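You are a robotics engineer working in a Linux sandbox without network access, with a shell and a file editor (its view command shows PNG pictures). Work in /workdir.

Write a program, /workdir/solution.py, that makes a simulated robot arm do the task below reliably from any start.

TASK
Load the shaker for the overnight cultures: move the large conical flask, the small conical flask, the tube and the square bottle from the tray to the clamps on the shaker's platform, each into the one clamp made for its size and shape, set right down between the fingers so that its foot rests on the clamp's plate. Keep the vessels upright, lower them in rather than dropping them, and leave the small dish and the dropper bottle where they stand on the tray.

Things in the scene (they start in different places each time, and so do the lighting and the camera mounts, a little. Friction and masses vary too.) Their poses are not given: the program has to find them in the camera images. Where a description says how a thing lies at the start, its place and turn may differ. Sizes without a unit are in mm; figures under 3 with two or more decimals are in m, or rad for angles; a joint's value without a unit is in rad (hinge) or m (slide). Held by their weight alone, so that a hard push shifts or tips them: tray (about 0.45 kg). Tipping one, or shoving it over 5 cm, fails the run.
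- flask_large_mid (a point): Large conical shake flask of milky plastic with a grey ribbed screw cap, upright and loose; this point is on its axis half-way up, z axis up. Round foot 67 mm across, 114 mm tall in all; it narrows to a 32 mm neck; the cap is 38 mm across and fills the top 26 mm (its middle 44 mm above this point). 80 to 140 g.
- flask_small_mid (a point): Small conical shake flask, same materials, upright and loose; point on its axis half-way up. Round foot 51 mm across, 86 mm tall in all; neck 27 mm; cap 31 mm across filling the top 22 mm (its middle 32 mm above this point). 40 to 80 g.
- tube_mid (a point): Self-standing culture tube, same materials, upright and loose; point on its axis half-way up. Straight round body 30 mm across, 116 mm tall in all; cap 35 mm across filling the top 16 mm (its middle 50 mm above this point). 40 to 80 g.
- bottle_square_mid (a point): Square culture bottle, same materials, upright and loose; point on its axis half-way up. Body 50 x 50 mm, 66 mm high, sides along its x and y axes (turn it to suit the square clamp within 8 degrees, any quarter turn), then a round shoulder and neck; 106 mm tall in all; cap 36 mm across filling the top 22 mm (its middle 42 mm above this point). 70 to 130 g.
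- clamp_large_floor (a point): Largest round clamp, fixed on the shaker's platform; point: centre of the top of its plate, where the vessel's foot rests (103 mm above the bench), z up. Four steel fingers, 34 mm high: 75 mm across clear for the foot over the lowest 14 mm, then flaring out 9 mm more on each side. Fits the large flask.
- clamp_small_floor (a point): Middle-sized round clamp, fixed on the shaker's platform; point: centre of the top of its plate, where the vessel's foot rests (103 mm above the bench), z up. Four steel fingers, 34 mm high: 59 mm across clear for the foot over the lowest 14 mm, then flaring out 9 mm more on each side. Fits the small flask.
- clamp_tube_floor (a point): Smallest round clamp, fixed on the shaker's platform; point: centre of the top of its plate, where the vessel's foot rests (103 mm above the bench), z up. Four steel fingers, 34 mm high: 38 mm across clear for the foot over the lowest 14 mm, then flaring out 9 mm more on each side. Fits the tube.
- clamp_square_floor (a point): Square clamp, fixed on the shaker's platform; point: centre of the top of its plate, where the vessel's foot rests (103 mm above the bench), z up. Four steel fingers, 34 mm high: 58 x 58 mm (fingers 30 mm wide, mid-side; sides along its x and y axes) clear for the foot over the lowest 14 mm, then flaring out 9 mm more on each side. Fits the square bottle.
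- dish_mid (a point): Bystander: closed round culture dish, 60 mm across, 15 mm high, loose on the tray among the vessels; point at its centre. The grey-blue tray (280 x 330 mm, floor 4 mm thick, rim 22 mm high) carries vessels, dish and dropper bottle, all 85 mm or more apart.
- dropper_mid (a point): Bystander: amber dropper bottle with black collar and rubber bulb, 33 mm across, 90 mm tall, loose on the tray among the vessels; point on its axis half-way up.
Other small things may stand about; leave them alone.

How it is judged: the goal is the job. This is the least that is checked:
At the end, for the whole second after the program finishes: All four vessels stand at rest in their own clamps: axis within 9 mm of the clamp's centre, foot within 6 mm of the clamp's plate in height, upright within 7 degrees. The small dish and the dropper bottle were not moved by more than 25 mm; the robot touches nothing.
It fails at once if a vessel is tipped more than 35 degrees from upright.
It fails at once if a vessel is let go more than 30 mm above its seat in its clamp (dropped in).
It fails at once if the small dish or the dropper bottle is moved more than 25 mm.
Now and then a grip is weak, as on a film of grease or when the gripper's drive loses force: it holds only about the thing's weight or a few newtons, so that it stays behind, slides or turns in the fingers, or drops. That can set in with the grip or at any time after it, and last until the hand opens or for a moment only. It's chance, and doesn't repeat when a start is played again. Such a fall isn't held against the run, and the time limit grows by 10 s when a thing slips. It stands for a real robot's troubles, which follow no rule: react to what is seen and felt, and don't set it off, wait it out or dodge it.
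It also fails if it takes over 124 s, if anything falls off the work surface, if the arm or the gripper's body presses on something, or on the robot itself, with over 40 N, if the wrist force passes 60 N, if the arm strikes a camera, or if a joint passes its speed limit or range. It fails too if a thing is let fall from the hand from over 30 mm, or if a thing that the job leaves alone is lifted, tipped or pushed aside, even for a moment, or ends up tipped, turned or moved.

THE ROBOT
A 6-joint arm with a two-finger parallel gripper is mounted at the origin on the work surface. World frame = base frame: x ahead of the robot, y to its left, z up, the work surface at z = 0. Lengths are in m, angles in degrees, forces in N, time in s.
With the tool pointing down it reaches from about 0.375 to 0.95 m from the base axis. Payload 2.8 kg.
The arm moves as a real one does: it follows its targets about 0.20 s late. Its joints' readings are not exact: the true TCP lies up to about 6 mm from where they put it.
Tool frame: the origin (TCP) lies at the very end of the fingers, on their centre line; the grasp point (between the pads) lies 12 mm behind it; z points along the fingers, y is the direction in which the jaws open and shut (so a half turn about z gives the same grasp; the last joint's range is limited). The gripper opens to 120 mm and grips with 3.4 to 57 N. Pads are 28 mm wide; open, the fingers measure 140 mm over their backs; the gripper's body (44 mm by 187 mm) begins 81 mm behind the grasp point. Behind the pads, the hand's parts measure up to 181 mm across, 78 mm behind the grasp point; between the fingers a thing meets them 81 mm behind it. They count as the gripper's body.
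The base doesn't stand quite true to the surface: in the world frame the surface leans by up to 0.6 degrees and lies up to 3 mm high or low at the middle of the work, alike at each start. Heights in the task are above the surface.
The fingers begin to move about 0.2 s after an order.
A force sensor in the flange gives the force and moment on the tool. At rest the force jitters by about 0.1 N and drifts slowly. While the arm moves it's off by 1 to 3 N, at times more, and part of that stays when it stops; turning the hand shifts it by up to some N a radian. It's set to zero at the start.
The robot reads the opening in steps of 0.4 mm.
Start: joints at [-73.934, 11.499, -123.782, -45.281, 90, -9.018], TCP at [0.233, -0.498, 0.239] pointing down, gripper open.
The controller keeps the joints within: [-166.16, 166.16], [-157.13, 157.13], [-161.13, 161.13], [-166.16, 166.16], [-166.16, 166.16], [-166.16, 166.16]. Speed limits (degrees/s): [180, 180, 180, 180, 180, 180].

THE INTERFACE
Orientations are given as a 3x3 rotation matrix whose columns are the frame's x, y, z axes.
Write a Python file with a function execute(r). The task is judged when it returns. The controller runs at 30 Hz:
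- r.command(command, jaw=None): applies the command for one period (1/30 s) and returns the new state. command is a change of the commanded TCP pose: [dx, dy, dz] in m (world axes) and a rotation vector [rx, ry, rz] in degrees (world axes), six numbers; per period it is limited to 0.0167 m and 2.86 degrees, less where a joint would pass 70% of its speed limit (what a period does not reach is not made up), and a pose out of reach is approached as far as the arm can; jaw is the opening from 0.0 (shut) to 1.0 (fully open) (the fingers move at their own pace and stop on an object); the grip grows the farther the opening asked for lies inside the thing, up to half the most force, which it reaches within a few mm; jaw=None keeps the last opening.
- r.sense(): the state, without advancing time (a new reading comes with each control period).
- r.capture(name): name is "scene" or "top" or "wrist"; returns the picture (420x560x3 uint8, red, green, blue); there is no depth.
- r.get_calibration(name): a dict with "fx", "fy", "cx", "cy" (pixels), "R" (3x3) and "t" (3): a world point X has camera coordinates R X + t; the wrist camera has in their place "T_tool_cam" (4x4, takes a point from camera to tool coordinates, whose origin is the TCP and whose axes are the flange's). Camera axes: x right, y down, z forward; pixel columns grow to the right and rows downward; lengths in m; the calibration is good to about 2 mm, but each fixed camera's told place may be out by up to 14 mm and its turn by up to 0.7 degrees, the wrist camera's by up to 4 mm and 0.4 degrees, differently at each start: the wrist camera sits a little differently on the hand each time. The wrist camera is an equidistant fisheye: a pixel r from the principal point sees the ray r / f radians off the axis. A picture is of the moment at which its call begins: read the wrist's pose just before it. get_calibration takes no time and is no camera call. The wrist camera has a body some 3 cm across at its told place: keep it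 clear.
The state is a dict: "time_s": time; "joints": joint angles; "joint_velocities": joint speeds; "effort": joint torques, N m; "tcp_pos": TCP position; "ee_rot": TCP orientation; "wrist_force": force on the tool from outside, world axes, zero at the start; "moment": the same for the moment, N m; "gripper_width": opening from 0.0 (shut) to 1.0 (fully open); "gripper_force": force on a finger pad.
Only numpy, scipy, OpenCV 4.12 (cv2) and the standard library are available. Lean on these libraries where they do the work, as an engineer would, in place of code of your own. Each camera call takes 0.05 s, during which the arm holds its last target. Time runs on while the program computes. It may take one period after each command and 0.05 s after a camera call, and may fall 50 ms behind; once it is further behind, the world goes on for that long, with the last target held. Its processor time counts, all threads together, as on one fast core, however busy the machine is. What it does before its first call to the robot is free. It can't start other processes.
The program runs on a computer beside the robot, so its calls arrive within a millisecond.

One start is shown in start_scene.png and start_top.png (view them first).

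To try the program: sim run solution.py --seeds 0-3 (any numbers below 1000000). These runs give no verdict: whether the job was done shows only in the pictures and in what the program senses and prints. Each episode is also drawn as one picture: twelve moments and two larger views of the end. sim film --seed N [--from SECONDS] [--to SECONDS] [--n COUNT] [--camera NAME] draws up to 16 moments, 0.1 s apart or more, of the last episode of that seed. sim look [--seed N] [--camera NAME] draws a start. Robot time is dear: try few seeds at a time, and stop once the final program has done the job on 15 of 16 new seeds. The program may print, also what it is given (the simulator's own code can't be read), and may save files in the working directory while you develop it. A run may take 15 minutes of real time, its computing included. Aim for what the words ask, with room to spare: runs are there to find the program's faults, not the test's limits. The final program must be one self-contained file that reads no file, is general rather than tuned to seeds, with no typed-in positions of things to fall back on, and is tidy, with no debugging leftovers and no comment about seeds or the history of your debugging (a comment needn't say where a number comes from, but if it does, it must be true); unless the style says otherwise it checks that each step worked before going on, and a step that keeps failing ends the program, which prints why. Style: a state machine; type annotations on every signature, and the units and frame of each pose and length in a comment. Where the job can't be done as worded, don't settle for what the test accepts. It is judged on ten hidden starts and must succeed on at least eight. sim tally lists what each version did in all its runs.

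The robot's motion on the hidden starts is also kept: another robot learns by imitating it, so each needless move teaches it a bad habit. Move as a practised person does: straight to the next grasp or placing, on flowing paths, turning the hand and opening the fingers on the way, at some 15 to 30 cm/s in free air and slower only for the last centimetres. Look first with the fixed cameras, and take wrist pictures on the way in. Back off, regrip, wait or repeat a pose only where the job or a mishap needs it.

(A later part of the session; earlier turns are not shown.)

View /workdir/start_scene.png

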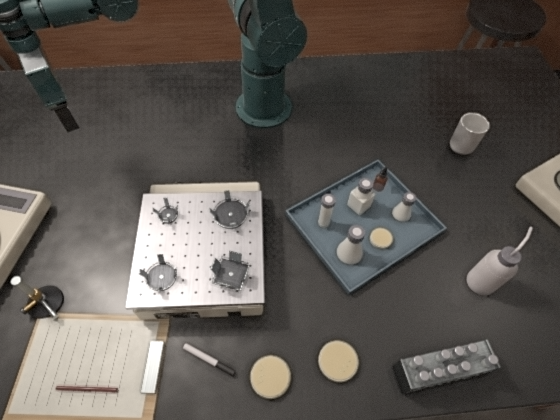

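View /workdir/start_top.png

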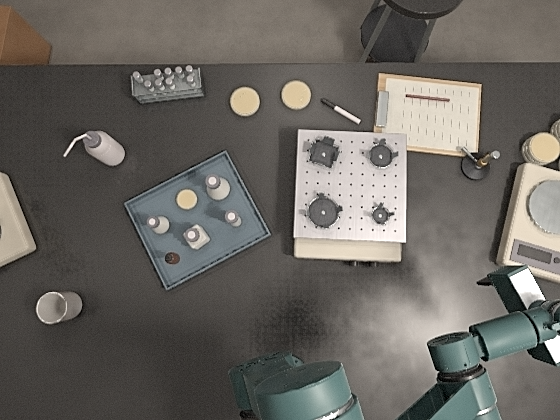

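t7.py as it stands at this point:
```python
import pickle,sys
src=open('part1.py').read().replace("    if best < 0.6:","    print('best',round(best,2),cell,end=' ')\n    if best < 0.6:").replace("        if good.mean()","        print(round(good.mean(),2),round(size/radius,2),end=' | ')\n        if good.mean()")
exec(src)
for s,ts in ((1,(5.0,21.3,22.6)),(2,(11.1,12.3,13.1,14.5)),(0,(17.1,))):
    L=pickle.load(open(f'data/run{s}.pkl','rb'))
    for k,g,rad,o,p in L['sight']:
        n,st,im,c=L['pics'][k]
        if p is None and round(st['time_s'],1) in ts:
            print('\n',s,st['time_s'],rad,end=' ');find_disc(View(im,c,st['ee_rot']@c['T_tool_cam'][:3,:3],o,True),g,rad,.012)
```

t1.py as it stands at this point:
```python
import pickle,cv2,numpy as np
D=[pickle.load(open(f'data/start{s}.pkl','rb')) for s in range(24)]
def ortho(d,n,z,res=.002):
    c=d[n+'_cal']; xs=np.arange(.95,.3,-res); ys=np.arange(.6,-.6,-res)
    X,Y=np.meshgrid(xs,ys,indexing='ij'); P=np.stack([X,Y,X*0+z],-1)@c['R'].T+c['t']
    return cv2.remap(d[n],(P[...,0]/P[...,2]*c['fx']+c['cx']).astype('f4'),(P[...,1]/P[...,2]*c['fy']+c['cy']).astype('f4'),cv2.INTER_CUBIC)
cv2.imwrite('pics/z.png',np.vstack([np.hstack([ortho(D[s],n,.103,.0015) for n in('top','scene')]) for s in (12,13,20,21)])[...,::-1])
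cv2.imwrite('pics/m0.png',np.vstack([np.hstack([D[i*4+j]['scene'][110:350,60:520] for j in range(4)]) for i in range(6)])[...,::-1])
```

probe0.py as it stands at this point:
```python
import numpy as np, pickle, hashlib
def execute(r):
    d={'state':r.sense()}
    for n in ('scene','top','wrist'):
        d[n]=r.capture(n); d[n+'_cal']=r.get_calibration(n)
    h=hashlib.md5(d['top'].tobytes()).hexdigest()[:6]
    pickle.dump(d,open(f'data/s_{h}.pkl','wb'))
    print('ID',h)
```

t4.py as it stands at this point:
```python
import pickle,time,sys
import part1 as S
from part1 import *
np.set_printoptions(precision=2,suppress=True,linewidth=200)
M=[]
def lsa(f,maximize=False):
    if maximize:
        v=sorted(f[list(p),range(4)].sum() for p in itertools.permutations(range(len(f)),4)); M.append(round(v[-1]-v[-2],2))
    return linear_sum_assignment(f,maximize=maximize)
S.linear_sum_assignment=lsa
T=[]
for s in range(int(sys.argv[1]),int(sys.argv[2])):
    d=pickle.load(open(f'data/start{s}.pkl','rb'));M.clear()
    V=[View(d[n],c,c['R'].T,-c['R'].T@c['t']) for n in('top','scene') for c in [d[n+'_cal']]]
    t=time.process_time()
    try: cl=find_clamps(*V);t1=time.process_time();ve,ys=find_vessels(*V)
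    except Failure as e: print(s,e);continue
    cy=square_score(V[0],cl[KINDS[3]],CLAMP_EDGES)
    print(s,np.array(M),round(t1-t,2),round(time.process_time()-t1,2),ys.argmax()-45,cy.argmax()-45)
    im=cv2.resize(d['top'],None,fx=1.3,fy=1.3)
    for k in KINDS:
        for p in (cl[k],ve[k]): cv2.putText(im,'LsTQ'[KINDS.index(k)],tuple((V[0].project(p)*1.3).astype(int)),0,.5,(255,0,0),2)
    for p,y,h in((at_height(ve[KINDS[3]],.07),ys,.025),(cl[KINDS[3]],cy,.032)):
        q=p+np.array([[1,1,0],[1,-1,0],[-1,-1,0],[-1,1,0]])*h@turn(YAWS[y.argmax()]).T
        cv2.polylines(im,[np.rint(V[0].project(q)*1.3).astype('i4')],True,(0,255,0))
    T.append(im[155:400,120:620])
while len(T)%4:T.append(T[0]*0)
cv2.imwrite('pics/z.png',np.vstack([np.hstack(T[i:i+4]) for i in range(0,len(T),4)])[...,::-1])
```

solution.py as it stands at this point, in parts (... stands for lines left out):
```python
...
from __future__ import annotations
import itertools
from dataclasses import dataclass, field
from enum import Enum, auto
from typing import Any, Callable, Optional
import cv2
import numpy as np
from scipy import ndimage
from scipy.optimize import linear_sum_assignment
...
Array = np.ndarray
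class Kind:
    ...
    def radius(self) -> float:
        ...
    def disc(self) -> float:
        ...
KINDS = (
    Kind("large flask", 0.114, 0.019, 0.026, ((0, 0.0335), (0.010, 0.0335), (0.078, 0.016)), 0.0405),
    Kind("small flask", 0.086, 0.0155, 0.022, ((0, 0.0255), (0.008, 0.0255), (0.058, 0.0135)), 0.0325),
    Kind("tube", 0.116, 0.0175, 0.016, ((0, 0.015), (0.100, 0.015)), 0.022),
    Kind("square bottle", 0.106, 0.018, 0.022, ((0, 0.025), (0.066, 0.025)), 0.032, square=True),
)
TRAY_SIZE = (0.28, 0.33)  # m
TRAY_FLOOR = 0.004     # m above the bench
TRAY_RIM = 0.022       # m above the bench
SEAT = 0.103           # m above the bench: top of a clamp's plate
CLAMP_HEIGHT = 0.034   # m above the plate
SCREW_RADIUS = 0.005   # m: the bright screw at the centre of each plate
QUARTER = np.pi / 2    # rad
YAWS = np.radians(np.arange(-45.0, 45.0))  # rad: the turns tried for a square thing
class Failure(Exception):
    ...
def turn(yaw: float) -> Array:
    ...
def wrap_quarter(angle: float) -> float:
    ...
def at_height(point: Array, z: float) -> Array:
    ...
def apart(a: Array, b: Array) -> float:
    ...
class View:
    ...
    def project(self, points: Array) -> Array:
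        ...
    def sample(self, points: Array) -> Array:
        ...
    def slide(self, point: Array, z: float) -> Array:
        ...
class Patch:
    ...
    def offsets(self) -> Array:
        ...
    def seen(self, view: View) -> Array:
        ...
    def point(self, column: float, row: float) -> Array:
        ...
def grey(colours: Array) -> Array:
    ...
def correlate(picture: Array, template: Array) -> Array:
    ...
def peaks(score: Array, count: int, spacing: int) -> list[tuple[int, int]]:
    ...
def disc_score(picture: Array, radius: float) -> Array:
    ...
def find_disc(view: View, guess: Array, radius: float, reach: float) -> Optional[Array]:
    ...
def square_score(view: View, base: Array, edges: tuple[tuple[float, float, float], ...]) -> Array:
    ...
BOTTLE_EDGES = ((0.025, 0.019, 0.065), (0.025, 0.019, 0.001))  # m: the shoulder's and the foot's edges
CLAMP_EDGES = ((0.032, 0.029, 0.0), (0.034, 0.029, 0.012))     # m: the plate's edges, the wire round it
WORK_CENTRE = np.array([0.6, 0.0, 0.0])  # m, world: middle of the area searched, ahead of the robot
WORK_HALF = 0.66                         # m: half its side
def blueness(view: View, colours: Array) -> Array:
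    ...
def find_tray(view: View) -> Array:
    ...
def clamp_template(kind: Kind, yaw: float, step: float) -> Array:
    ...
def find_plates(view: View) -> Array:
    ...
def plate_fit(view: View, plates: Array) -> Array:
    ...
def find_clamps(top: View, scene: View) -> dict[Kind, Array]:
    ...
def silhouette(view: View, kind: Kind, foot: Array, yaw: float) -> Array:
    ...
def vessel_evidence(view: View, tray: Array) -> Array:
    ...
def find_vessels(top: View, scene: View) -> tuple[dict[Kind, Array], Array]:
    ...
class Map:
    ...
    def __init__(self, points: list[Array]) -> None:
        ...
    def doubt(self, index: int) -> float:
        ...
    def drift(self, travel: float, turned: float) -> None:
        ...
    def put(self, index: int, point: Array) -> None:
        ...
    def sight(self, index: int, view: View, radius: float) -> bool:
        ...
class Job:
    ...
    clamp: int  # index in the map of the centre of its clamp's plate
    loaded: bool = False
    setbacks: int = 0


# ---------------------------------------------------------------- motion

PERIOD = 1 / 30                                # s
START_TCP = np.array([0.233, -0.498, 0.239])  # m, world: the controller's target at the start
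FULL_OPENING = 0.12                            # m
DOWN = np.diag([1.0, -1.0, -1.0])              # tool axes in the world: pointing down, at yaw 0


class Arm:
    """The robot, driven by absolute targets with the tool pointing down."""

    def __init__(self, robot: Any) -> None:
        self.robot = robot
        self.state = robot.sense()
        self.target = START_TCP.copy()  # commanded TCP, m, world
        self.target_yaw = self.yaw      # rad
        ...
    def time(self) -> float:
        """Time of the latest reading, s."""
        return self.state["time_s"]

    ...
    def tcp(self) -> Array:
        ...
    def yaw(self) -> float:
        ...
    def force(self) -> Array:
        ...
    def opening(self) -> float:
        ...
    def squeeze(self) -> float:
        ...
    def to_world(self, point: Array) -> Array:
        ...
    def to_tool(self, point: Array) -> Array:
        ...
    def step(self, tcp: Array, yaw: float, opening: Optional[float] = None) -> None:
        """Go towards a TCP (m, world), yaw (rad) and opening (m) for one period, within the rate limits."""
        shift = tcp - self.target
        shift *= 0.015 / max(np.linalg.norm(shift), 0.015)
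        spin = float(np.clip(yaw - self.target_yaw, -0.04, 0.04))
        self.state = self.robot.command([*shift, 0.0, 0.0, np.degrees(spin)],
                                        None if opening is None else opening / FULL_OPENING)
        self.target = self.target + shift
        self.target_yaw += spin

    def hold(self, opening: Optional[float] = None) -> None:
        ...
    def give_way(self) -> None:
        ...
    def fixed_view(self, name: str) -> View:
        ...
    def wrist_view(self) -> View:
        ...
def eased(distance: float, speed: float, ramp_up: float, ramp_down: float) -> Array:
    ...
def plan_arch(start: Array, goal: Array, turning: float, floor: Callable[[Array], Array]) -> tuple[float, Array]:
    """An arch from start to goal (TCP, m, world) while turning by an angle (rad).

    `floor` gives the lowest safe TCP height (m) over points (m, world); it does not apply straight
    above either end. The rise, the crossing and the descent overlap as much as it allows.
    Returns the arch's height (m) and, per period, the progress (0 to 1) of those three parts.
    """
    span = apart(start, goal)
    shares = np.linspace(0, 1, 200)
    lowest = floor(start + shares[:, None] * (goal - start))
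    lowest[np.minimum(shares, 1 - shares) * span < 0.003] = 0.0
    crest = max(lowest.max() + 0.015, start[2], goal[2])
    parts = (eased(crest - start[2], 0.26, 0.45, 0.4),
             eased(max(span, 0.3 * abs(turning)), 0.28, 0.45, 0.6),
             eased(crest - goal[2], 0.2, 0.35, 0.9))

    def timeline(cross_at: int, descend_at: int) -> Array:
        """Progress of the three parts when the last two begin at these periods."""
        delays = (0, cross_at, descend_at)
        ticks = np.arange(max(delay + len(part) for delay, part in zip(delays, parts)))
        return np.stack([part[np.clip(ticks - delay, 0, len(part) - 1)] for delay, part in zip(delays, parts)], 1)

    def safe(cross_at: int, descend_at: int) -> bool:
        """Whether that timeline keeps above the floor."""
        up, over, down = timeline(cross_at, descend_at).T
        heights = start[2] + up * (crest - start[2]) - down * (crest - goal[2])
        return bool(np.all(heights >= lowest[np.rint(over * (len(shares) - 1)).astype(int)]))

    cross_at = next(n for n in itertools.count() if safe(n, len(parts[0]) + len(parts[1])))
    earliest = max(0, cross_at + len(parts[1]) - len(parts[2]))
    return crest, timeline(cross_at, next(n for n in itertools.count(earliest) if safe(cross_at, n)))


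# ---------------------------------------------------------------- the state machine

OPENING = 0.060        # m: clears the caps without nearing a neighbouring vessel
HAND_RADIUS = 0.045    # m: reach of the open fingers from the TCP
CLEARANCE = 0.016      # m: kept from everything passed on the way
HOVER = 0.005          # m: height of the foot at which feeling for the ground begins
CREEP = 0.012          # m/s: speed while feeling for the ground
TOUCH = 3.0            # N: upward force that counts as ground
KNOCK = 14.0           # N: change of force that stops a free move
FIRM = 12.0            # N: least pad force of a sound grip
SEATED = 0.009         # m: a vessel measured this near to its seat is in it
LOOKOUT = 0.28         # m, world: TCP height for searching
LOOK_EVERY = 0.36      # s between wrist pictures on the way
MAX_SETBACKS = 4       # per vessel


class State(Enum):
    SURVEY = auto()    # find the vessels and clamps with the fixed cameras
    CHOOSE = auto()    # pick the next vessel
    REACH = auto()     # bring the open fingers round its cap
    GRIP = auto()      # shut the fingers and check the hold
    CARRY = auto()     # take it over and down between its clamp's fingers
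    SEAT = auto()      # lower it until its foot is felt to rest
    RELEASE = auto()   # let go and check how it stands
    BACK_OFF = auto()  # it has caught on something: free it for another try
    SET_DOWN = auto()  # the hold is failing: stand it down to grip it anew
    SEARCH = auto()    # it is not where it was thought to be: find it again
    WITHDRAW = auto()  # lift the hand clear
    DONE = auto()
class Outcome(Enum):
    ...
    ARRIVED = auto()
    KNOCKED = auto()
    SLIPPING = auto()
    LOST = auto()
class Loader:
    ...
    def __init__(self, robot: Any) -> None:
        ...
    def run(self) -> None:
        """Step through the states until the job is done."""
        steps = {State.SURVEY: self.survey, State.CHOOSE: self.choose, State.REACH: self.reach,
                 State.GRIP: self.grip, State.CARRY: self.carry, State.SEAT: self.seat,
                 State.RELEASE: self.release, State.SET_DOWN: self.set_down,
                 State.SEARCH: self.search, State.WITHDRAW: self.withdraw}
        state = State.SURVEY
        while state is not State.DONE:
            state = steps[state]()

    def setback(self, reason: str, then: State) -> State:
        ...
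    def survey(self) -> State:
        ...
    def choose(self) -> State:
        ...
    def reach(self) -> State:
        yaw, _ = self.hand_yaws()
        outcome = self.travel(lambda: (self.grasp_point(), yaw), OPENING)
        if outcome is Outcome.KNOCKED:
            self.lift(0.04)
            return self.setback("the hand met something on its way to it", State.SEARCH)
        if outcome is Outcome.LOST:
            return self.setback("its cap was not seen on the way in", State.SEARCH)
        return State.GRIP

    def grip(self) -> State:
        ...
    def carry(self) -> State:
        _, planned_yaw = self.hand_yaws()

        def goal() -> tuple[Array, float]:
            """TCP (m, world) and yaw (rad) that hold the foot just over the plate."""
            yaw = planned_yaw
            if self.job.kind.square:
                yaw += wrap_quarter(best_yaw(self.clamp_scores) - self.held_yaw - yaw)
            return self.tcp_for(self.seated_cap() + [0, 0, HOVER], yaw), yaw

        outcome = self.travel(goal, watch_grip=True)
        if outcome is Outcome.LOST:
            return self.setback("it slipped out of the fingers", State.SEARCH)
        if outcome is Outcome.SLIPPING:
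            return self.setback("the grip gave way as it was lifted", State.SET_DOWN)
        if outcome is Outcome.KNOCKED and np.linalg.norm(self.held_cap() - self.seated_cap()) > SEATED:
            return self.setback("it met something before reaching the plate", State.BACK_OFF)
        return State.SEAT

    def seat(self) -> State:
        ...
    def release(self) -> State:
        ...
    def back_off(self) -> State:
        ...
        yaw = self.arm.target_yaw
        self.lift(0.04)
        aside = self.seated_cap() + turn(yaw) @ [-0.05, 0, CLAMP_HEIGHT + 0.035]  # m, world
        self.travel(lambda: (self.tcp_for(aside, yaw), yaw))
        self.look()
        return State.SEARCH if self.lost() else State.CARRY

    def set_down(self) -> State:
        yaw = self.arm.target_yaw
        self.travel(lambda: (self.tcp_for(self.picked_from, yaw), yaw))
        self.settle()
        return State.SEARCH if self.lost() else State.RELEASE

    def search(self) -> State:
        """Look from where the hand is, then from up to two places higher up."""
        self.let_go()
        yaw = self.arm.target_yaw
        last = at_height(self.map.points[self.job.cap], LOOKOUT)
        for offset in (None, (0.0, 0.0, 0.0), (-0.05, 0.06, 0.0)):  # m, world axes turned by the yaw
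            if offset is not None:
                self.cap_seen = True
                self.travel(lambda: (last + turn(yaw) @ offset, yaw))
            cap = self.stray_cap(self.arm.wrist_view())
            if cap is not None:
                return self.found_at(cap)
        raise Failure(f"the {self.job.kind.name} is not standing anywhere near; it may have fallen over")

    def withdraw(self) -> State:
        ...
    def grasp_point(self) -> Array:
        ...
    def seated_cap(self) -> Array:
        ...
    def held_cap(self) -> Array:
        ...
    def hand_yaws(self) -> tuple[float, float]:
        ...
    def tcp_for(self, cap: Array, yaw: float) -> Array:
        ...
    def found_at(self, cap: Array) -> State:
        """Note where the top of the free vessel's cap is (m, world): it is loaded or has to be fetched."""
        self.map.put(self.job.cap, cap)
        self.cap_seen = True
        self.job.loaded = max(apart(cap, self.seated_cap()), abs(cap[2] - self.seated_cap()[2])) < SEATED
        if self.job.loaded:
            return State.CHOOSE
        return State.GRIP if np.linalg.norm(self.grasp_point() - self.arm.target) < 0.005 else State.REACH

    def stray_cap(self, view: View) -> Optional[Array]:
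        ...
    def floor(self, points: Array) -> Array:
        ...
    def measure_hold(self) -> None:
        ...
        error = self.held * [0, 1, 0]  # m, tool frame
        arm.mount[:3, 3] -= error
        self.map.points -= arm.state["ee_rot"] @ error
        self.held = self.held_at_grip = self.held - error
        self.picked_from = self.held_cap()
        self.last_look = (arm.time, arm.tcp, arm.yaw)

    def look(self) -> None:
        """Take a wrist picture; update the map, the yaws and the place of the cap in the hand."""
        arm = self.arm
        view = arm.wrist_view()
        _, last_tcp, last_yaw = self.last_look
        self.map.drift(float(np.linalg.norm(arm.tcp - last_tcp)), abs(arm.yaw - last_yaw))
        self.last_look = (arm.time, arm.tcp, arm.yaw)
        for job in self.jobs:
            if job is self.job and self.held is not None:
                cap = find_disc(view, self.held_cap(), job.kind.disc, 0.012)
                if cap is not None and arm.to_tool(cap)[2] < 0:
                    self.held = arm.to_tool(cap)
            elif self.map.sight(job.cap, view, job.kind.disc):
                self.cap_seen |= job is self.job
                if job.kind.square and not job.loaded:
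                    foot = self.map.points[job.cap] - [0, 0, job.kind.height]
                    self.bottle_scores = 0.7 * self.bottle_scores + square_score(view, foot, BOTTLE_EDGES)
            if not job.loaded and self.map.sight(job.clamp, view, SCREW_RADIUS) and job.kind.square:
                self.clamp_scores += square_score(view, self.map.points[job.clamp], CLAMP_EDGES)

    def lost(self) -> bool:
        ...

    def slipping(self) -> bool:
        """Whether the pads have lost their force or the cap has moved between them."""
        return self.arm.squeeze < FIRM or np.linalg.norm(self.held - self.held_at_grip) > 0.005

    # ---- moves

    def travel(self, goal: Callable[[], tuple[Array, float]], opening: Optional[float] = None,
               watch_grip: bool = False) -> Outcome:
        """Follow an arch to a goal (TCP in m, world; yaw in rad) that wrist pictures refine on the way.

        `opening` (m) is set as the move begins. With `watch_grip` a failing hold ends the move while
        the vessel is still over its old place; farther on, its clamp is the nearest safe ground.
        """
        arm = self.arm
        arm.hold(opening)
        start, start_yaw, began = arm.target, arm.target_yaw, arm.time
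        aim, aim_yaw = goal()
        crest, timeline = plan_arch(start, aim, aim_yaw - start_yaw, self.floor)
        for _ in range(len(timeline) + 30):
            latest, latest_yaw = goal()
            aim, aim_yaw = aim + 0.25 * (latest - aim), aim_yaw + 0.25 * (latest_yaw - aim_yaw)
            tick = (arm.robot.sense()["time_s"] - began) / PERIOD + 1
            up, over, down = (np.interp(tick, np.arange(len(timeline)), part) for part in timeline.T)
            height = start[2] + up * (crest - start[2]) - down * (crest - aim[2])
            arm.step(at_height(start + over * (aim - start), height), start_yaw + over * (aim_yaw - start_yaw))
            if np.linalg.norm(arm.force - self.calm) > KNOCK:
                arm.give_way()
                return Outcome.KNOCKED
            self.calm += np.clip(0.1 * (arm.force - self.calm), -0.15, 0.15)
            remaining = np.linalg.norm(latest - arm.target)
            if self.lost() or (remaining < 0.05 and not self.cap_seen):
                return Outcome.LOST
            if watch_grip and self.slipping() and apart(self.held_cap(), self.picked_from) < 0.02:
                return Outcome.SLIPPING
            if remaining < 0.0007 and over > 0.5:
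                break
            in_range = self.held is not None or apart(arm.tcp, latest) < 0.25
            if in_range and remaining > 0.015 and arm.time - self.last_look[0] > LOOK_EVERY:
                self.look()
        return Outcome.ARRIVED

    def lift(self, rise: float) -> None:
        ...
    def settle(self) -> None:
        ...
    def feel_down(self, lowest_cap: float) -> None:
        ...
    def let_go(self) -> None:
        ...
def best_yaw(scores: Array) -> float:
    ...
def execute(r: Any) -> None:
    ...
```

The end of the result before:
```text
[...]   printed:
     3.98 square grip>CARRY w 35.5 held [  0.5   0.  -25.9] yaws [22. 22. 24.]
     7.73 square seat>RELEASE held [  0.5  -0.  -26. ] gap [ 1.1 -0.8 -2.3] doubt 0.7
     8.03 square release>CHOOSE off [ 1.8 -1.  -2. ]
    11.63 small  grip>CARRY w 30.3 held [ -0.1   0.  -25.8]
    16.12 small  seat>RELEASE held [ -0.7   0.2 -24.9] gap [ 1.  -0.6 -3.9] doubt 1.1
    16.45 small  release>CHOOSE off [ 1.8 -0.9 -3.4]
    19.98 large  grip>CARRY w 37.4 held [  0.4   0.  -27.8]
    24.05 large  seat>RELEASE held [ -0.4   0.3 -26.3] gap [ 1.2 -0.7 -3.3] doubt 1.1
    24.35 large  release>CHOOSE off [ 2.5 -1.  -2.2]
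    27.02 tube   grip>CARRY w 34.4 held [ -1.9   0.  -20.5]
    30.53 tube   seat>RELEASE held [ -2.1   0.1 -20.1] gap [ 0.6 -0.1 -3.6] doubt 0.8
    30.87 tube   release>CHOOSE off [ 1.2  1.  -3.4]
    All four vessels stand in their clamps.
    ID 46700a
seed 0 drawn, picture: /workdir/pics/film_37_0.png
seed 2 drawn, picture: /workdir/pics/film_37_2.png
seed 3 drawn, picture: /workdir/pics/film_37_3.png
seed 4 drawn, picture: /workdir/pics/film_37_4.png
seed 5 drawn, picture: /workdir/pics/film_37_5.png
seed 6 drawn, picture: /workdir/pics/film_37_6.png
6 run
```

```bash
cd /workdir; cat > ends.py <<'E'
import sys,cv2,numpy as np,glob
T=[]
for f in sys.argv[1:]:
    t=cv2.resize(cv2.imread(f)[675:],None,fx=.8,fy=.8,interpolation=cv2.INTER_AREA);cv2.putText(t,f[-12:],(150,20),0,.6,(0,0,255),2);T.append(t)
if len(T)%2:T.append(T[0]*0)
cv2.imwrite('pics/e.png',np.vstack([np.hstack(T[i:i+2]) for i in range(0,len(T),2)]))
E
python3 ends.py pics/film_37_*.png
cat > pl.py <<'E'
import sys,pickle,cv2,numpy as np
T=[]
for s in sys.argv[1:]:
    L=pickle.load(open(f'data/run{s}.pkl','rb'));S=[x[2] for x in L['log']];t=np.array([x['time_s'] for x in S]);p=np.array([x['tcp_pos'] for x in S])
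    v=np.linalg.norm(np.gradient(p,t,axis=0),axis=1);im=np.full((260,1800,3),255,'u1')
    for y in (0,50,100,150,200):cv2.line(im,(0,220-y),(1800,220-y),(220,220,220))
    for y,c in ((v*500,(255,0,0)),(p[:,2]*500,(0,0,0)),(np.array([x['wrist_force'][2] for x in S])*10,(0,0,255)),(np.array([x['gripper_force'] for x in S])*7,(0,160,0))):
        cv2.polylines(im,[np.c_[t*46,220-y].astype('i4')],False,c,1,cv2.LINE_AA)
    cv2.putText(im,s,(2,14),0,.5,(0,0,0));T.append(im)
cv2.imwrite('pics/z.png',np.vstack(T))
E
python3 pl.py 2 3 5 6
```

View /workdir/pics/e.png

View /workdir/pics/z.png

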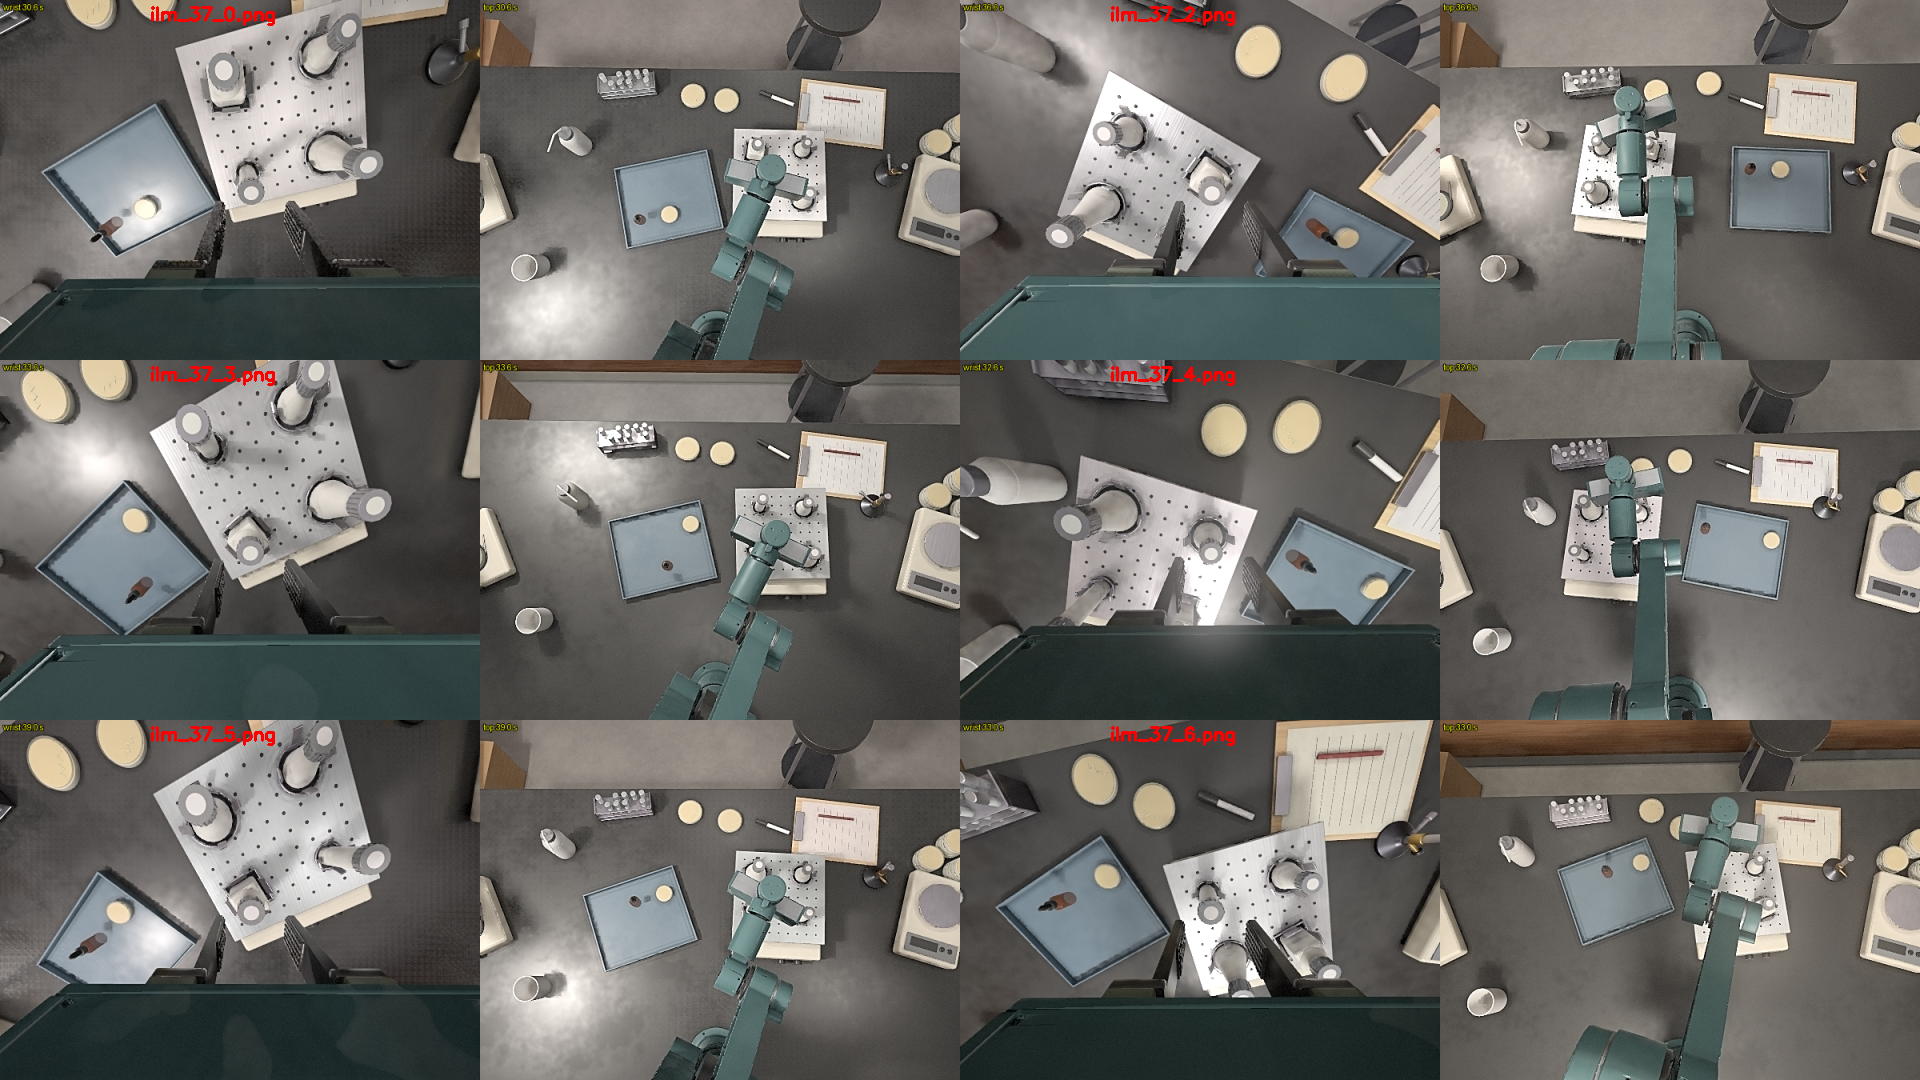

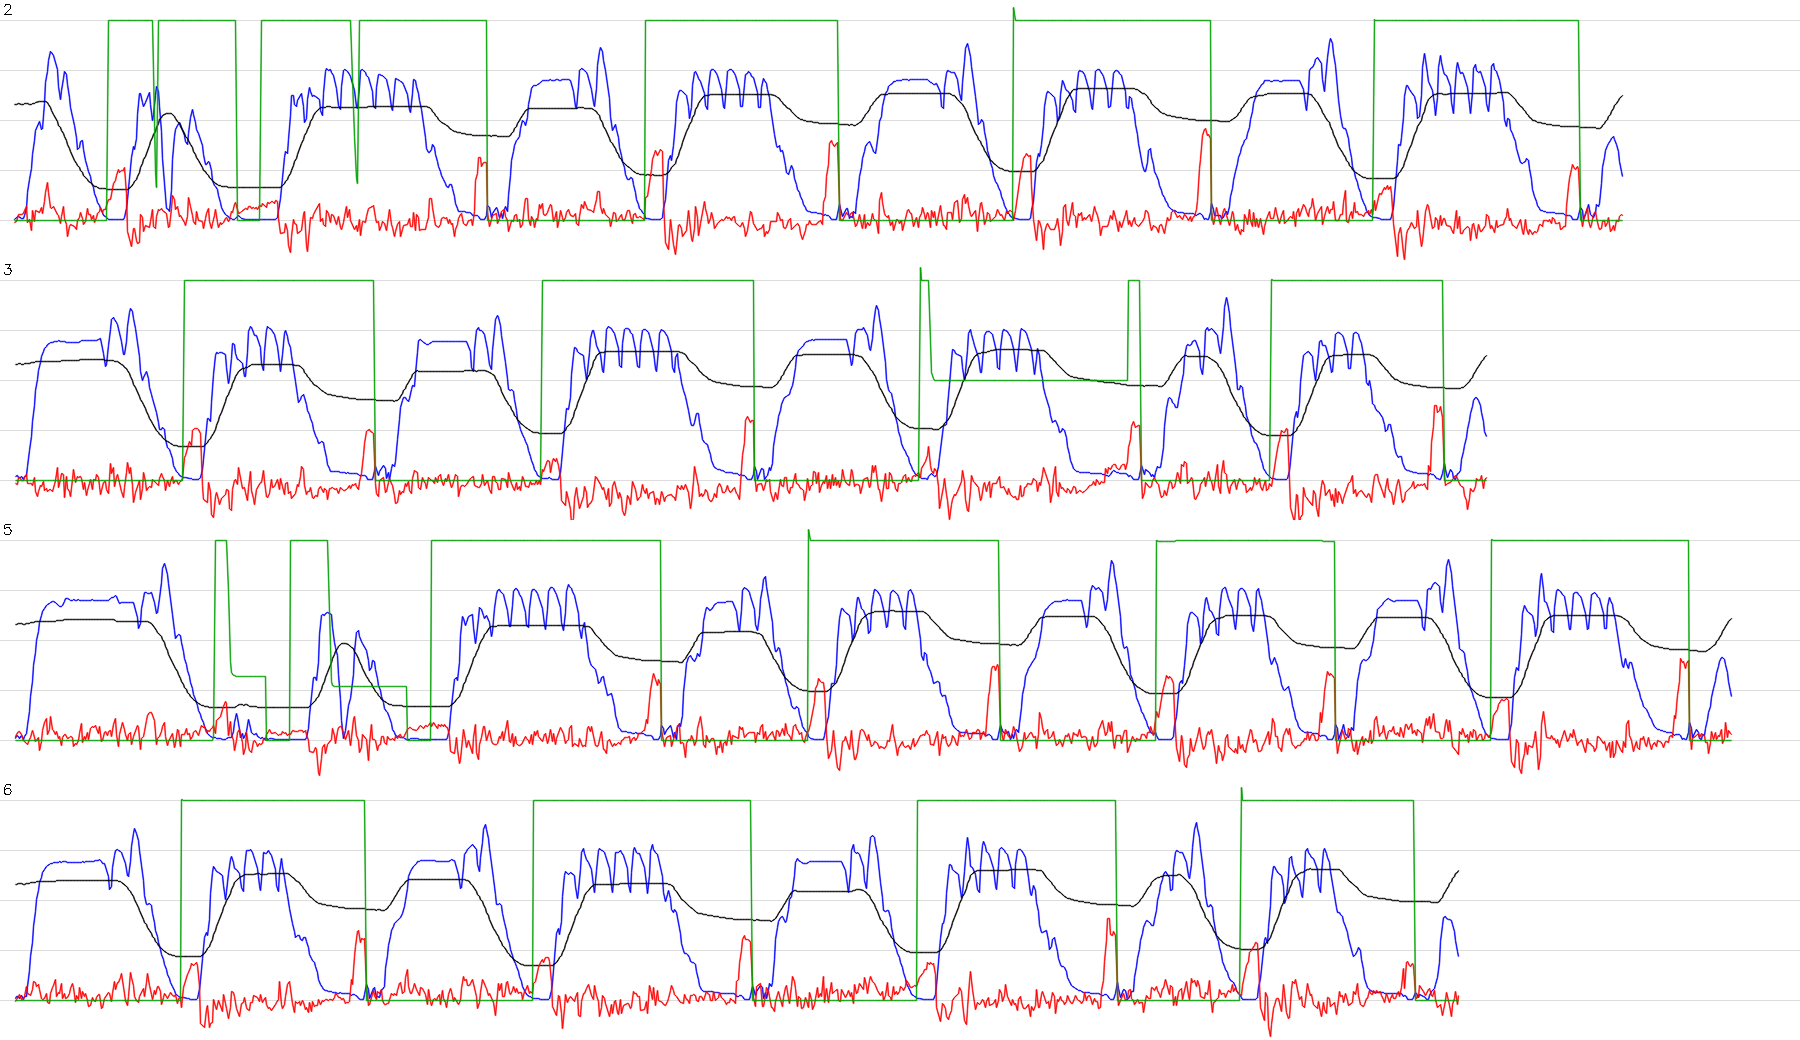

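```bash
cd /workdir; cat > ed.py <<'E'
class Ed:
    def __init__(s,f): s.f=f;s.s=open(f).read()
    def between(s,a,b,new):
        i=s.s.index(a);j=s.s.index(b,i);s.s=s.s[:i]+new+s.s[j:]
    def rep(s,a,b):
        assert a in s.s,a
        s.s=s.s.replace(a,b)
    def save(s): open(s.f,'w').write(s.s)
E
python3 - <<'E'
from ed import Ed
e=Ed('part2.py')
e.between("    def travel(","    def lift(",'''    def travel(self, goal: Callable[[], tuple[Array, float]], stop: Callable[[], bool] = lambda: False) -> Outcome:
        """Follow an arch to a goal (TCP in m, world; yaw in rad) that wrist pictures refine on the way.

        The move ends early on a knock, if the load is lost, or when `stop` says so.
        """
        arm = self.arm
        start, start_yaw = arm.target, arm.target_yaw
        aim, aim_yaw = goal()
        crest, timeline = plan_arch(start, aim, aim_yaw - start_yaw, self.floor)
        began = arm.time
        for _ in range(len(timeline) + 30):
            latest, latest_yaw = goal()
            aim, aim_yaw = aim + 0.25 * (latest - aim), aim_yaw + 0.25 * (latest_yaw - aim_yaw)
            looking = self.look_is_due(latest)
            # The target stands still during a picture; running half of that ahead evens out the speed.
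            tick = (arm.time - began + looking * PICTURE_TIME / 2) / PERIOD + 1
            up, over, down = (np.interp(tick, np.arange(len(timeline)), part) for part in timeline.T)
            height = start[2] + up * (crest - start[2]) - down * (crest - aim[2])
            arm.step(at_height(start + over * (aim - start), height), start_yaw + over * (aim_yaw - start_yaw),
                     OPENING if self.held is None else None)
            if np.linalg.norm(arm.force - self.calm) > KNOCK:
                arm.give_way()
                return Outcome.KNOCKED
            self.calm += np.clip(0.1 * (arm.force - self.calm), -0.15, 0.15)
            if self.lost():
                return Outcome.LOST
            if stop():
                return Outcome.STOPPED
            if over == 1 and np.linalg.norm(latest - arm.target) < 0.0007:
                break
            if looking:
                self.look()
        return Outcome.ARRIVED

''')
e.rep("    def look(self)",'''    def look_is_due(self, goal: Array) -> bool:
        """Pictures are taken on the approach to a goal (TCP, m, world) and while a load is lifted."""
        arm = self.arm
        lifting = self.held is not None and 0.003 < np.linalg.norm(self.held_cap() - self.picked_from) < 0.06
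        nearing = apart(arm.tcp, goal) < 0.25 and np.linalg.norm(goal - arm.target) > 0.02
        return (lifting or nearing) and arm.time - self.last_look[0] > LOOK_EVERY

    def look(self)''')
e.rep('''"""Time of the latest reading, s."""
        return self.state["time_s"]''','''"""The present time, s."""
        return self.robot.sense()["time_s"]''')
e.rep("0.015 / max(np.linalg.norm(shift), 0.015)","MAX_SHIFT / max(np.linalg.norm(shift), MAX_SHIFT)")
e.rep("-0.04, 0.04","-MAX_SPIN, MAX_SPIN")
e.between("PERIOD = 1","\n\nclass Arm",'''PERIOD = 1 / 30                               # s
PICTURE_TIME = 0.05                           # s
MAX_SHIFT = 0.016                             # m per period, just inside the controller's limit
MAX_SPIN = 0.045                              # rad per period, likewise
FULL_OPENING = 0.12                           # m
START_TCP = np.array([0.233, -0.498, 0.239])  # m, world: the controller's target at the start
DOWN = np.diag([1.0, -1.0, -1.0])             # tool axes in the world: pointing down, at yaw 0
''')
e.rep("0.28, 0.45, 0.6","0.27, 0.45, 0.6");e.rep("0.2, 0.35, 0.9","0.19, 0.45, 0.9")
e.rep("HOVER = 0.005","HOVER = 0.003");e.rep("FIRM = 12.0","FIRM = 20.0");e.rep("MAX_SETBACKS = 4","MAX_SETBACKS = 5")
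e.rep("self.travel(lambda: (self.grasp_point(), yaw), OPENING)","""self.travel(
            lambda: (self.grasp_point(), yaw),
            stop=lambda: not self.cap_seen and np.linalg.norm(self.grasp_point() - self.arm.target) < 0.05)""")
e.rep('''Outcome.LOST:
            return self.setback("its cap''','''Outcome.STOPPED:
            return self.setback("its cap''')
e.rep("        outcome = self.travel(goal, watch_grip=True)","""        # A failing hold is put back while over its old place; farther on, the clamp is the safest ground.
        outcome = self.travel(goal, stop=lambda: self.slipping() and apart(self.held_cap(), self.picked_from) < 0.02)""")
e.rep("SLIPPING","STOPPED")
e.between("    def set_down","    def search",'''    def set_down(self) -> State:
        """Should the hold prove sound on the way down, the vessel is carried on instead."""
        yaw = self.arm.target_yaw
        outcome = self.travel(lambda: (self.tcp_for(self.picked_from, yaw), yaw), stop=lambda: not self.slipping())
        if outcome is Outcome.STOPPED:
            return State.CARRY
        self.settle()
        return State.SEARCH if self.lost() else State.RELEASE

''')
e.rep("                self.cap_seen = True\n                self.travel","                self.travel")
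e.rep("State.RELEASE: self.release, State.SET_DOWN","State.RELEASE: self.release, State.BACK_OFF: self.back_off, State.SET_DOWN")
e.save()
E
sim run probe0.py --seeds 24-63 > o.txt; python3 - <<'E'
import re,os
for s,h in re.findall(r'seed (\d+):.*?ID (\w+)',open('o.txt').read(),re.S): os.rename(f'data/s_{h}.pkl',f'data/start{s}.pkl')
E
OMP_NUM_THREADS=1 python3 t4.py 24 44 | paste - -; cp pics/z.png pics/e.png; OMP_NUM_THREADS=1 python3 t4.py 44 64 | paste - -
```

View /workdir/pics/e.png

View /workdir/pics/z.png

```text
24 [0.53 0.09] 0.1 0.1 15 -19	25 [0.38 0.16] 0.1 0.1 41 -1
26 [0.39 0.18] 0.1 0.09 -25 20	27 [0.46 0.13] 0.11 0.1 31 10
28 [0.42 0.24] 0.1 0.1 14 -24	29 [0.25 0.3 ] 0.11 0.1 -4 7
30 [0.37 0.14] 0.11 0.1 -37 -1	31 [0.43 0.3 ] 0.11 0.1 2 3
32 [0.38 0.15] 0.11 0.1 -33 11	33 [0.24 0.22] 0.1 0.1 -33 14
34 [0.51 0.17] 0.1 0.1 23 -9	35 [0.22 0.31] 0.11 0.1 5 21
36 [0.41 0.18] 0.1 0.1 -29 -1	37 [0.32 0.18] 0.11 0.1 -11 16
38 [0.33 0.24] 0.1 0.1 -17 16	39 [0.05 0.19] 0.1 0.1 -4 9
40 [0.33 0.17] 0.1 0.1 -35 -12	41 [0.25 0.26] 0.11 0.1 -37 14
42 [0.36 0.32] 0.1 0.1 31 14	43 [0.29 0.21] 0.11 0.11 35 26
44 [0.27 0.23] 0.12 0.1 1 -5	45 [0.37 0.23] 0.11 0.1 -45 -7
46 [0.33 0.2 ] 0.1 0.1 -36 -6	47 [0.47 0.11] 0.11 0.1 5 10
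48 [0.21 0.26] 0.11 0.1 2 -2	49 [0.27 0.23] 0.11 0.1 24 -15
50 [0.41 0.09] 0.11 0.1 -37 -3	51 [0.26 0.17] 0.11 0.1 -5 -17
52 [0.27 0.14] 0.11 0.1 -5 -5	53 [0.19 0.23] 0.11 0.1 9 22
54 [0.26 0.24] 0.11 0.11 -2 -7	55 [0.35 0.23] 0.11 0.11 22 -12
56 [0.45 0.13] 0.11 0.1 -9 7	57 [0.23 0.18] 0.11 0.11 28 10
58 [0.28 0.21] 0.11 0.11 -15 -17	59 [0.48 0.18] 0.11 0.11 -39 4
60 [0.13 0.15] 0.11 0.11 -9 27	61 [0.49 0.23] 0.11 0.11 30 -10
62 [0.26 0.17] 0.11 0.1 -20 -19	63 [0.43 0.26] 0.11 0.11 28 -7
```

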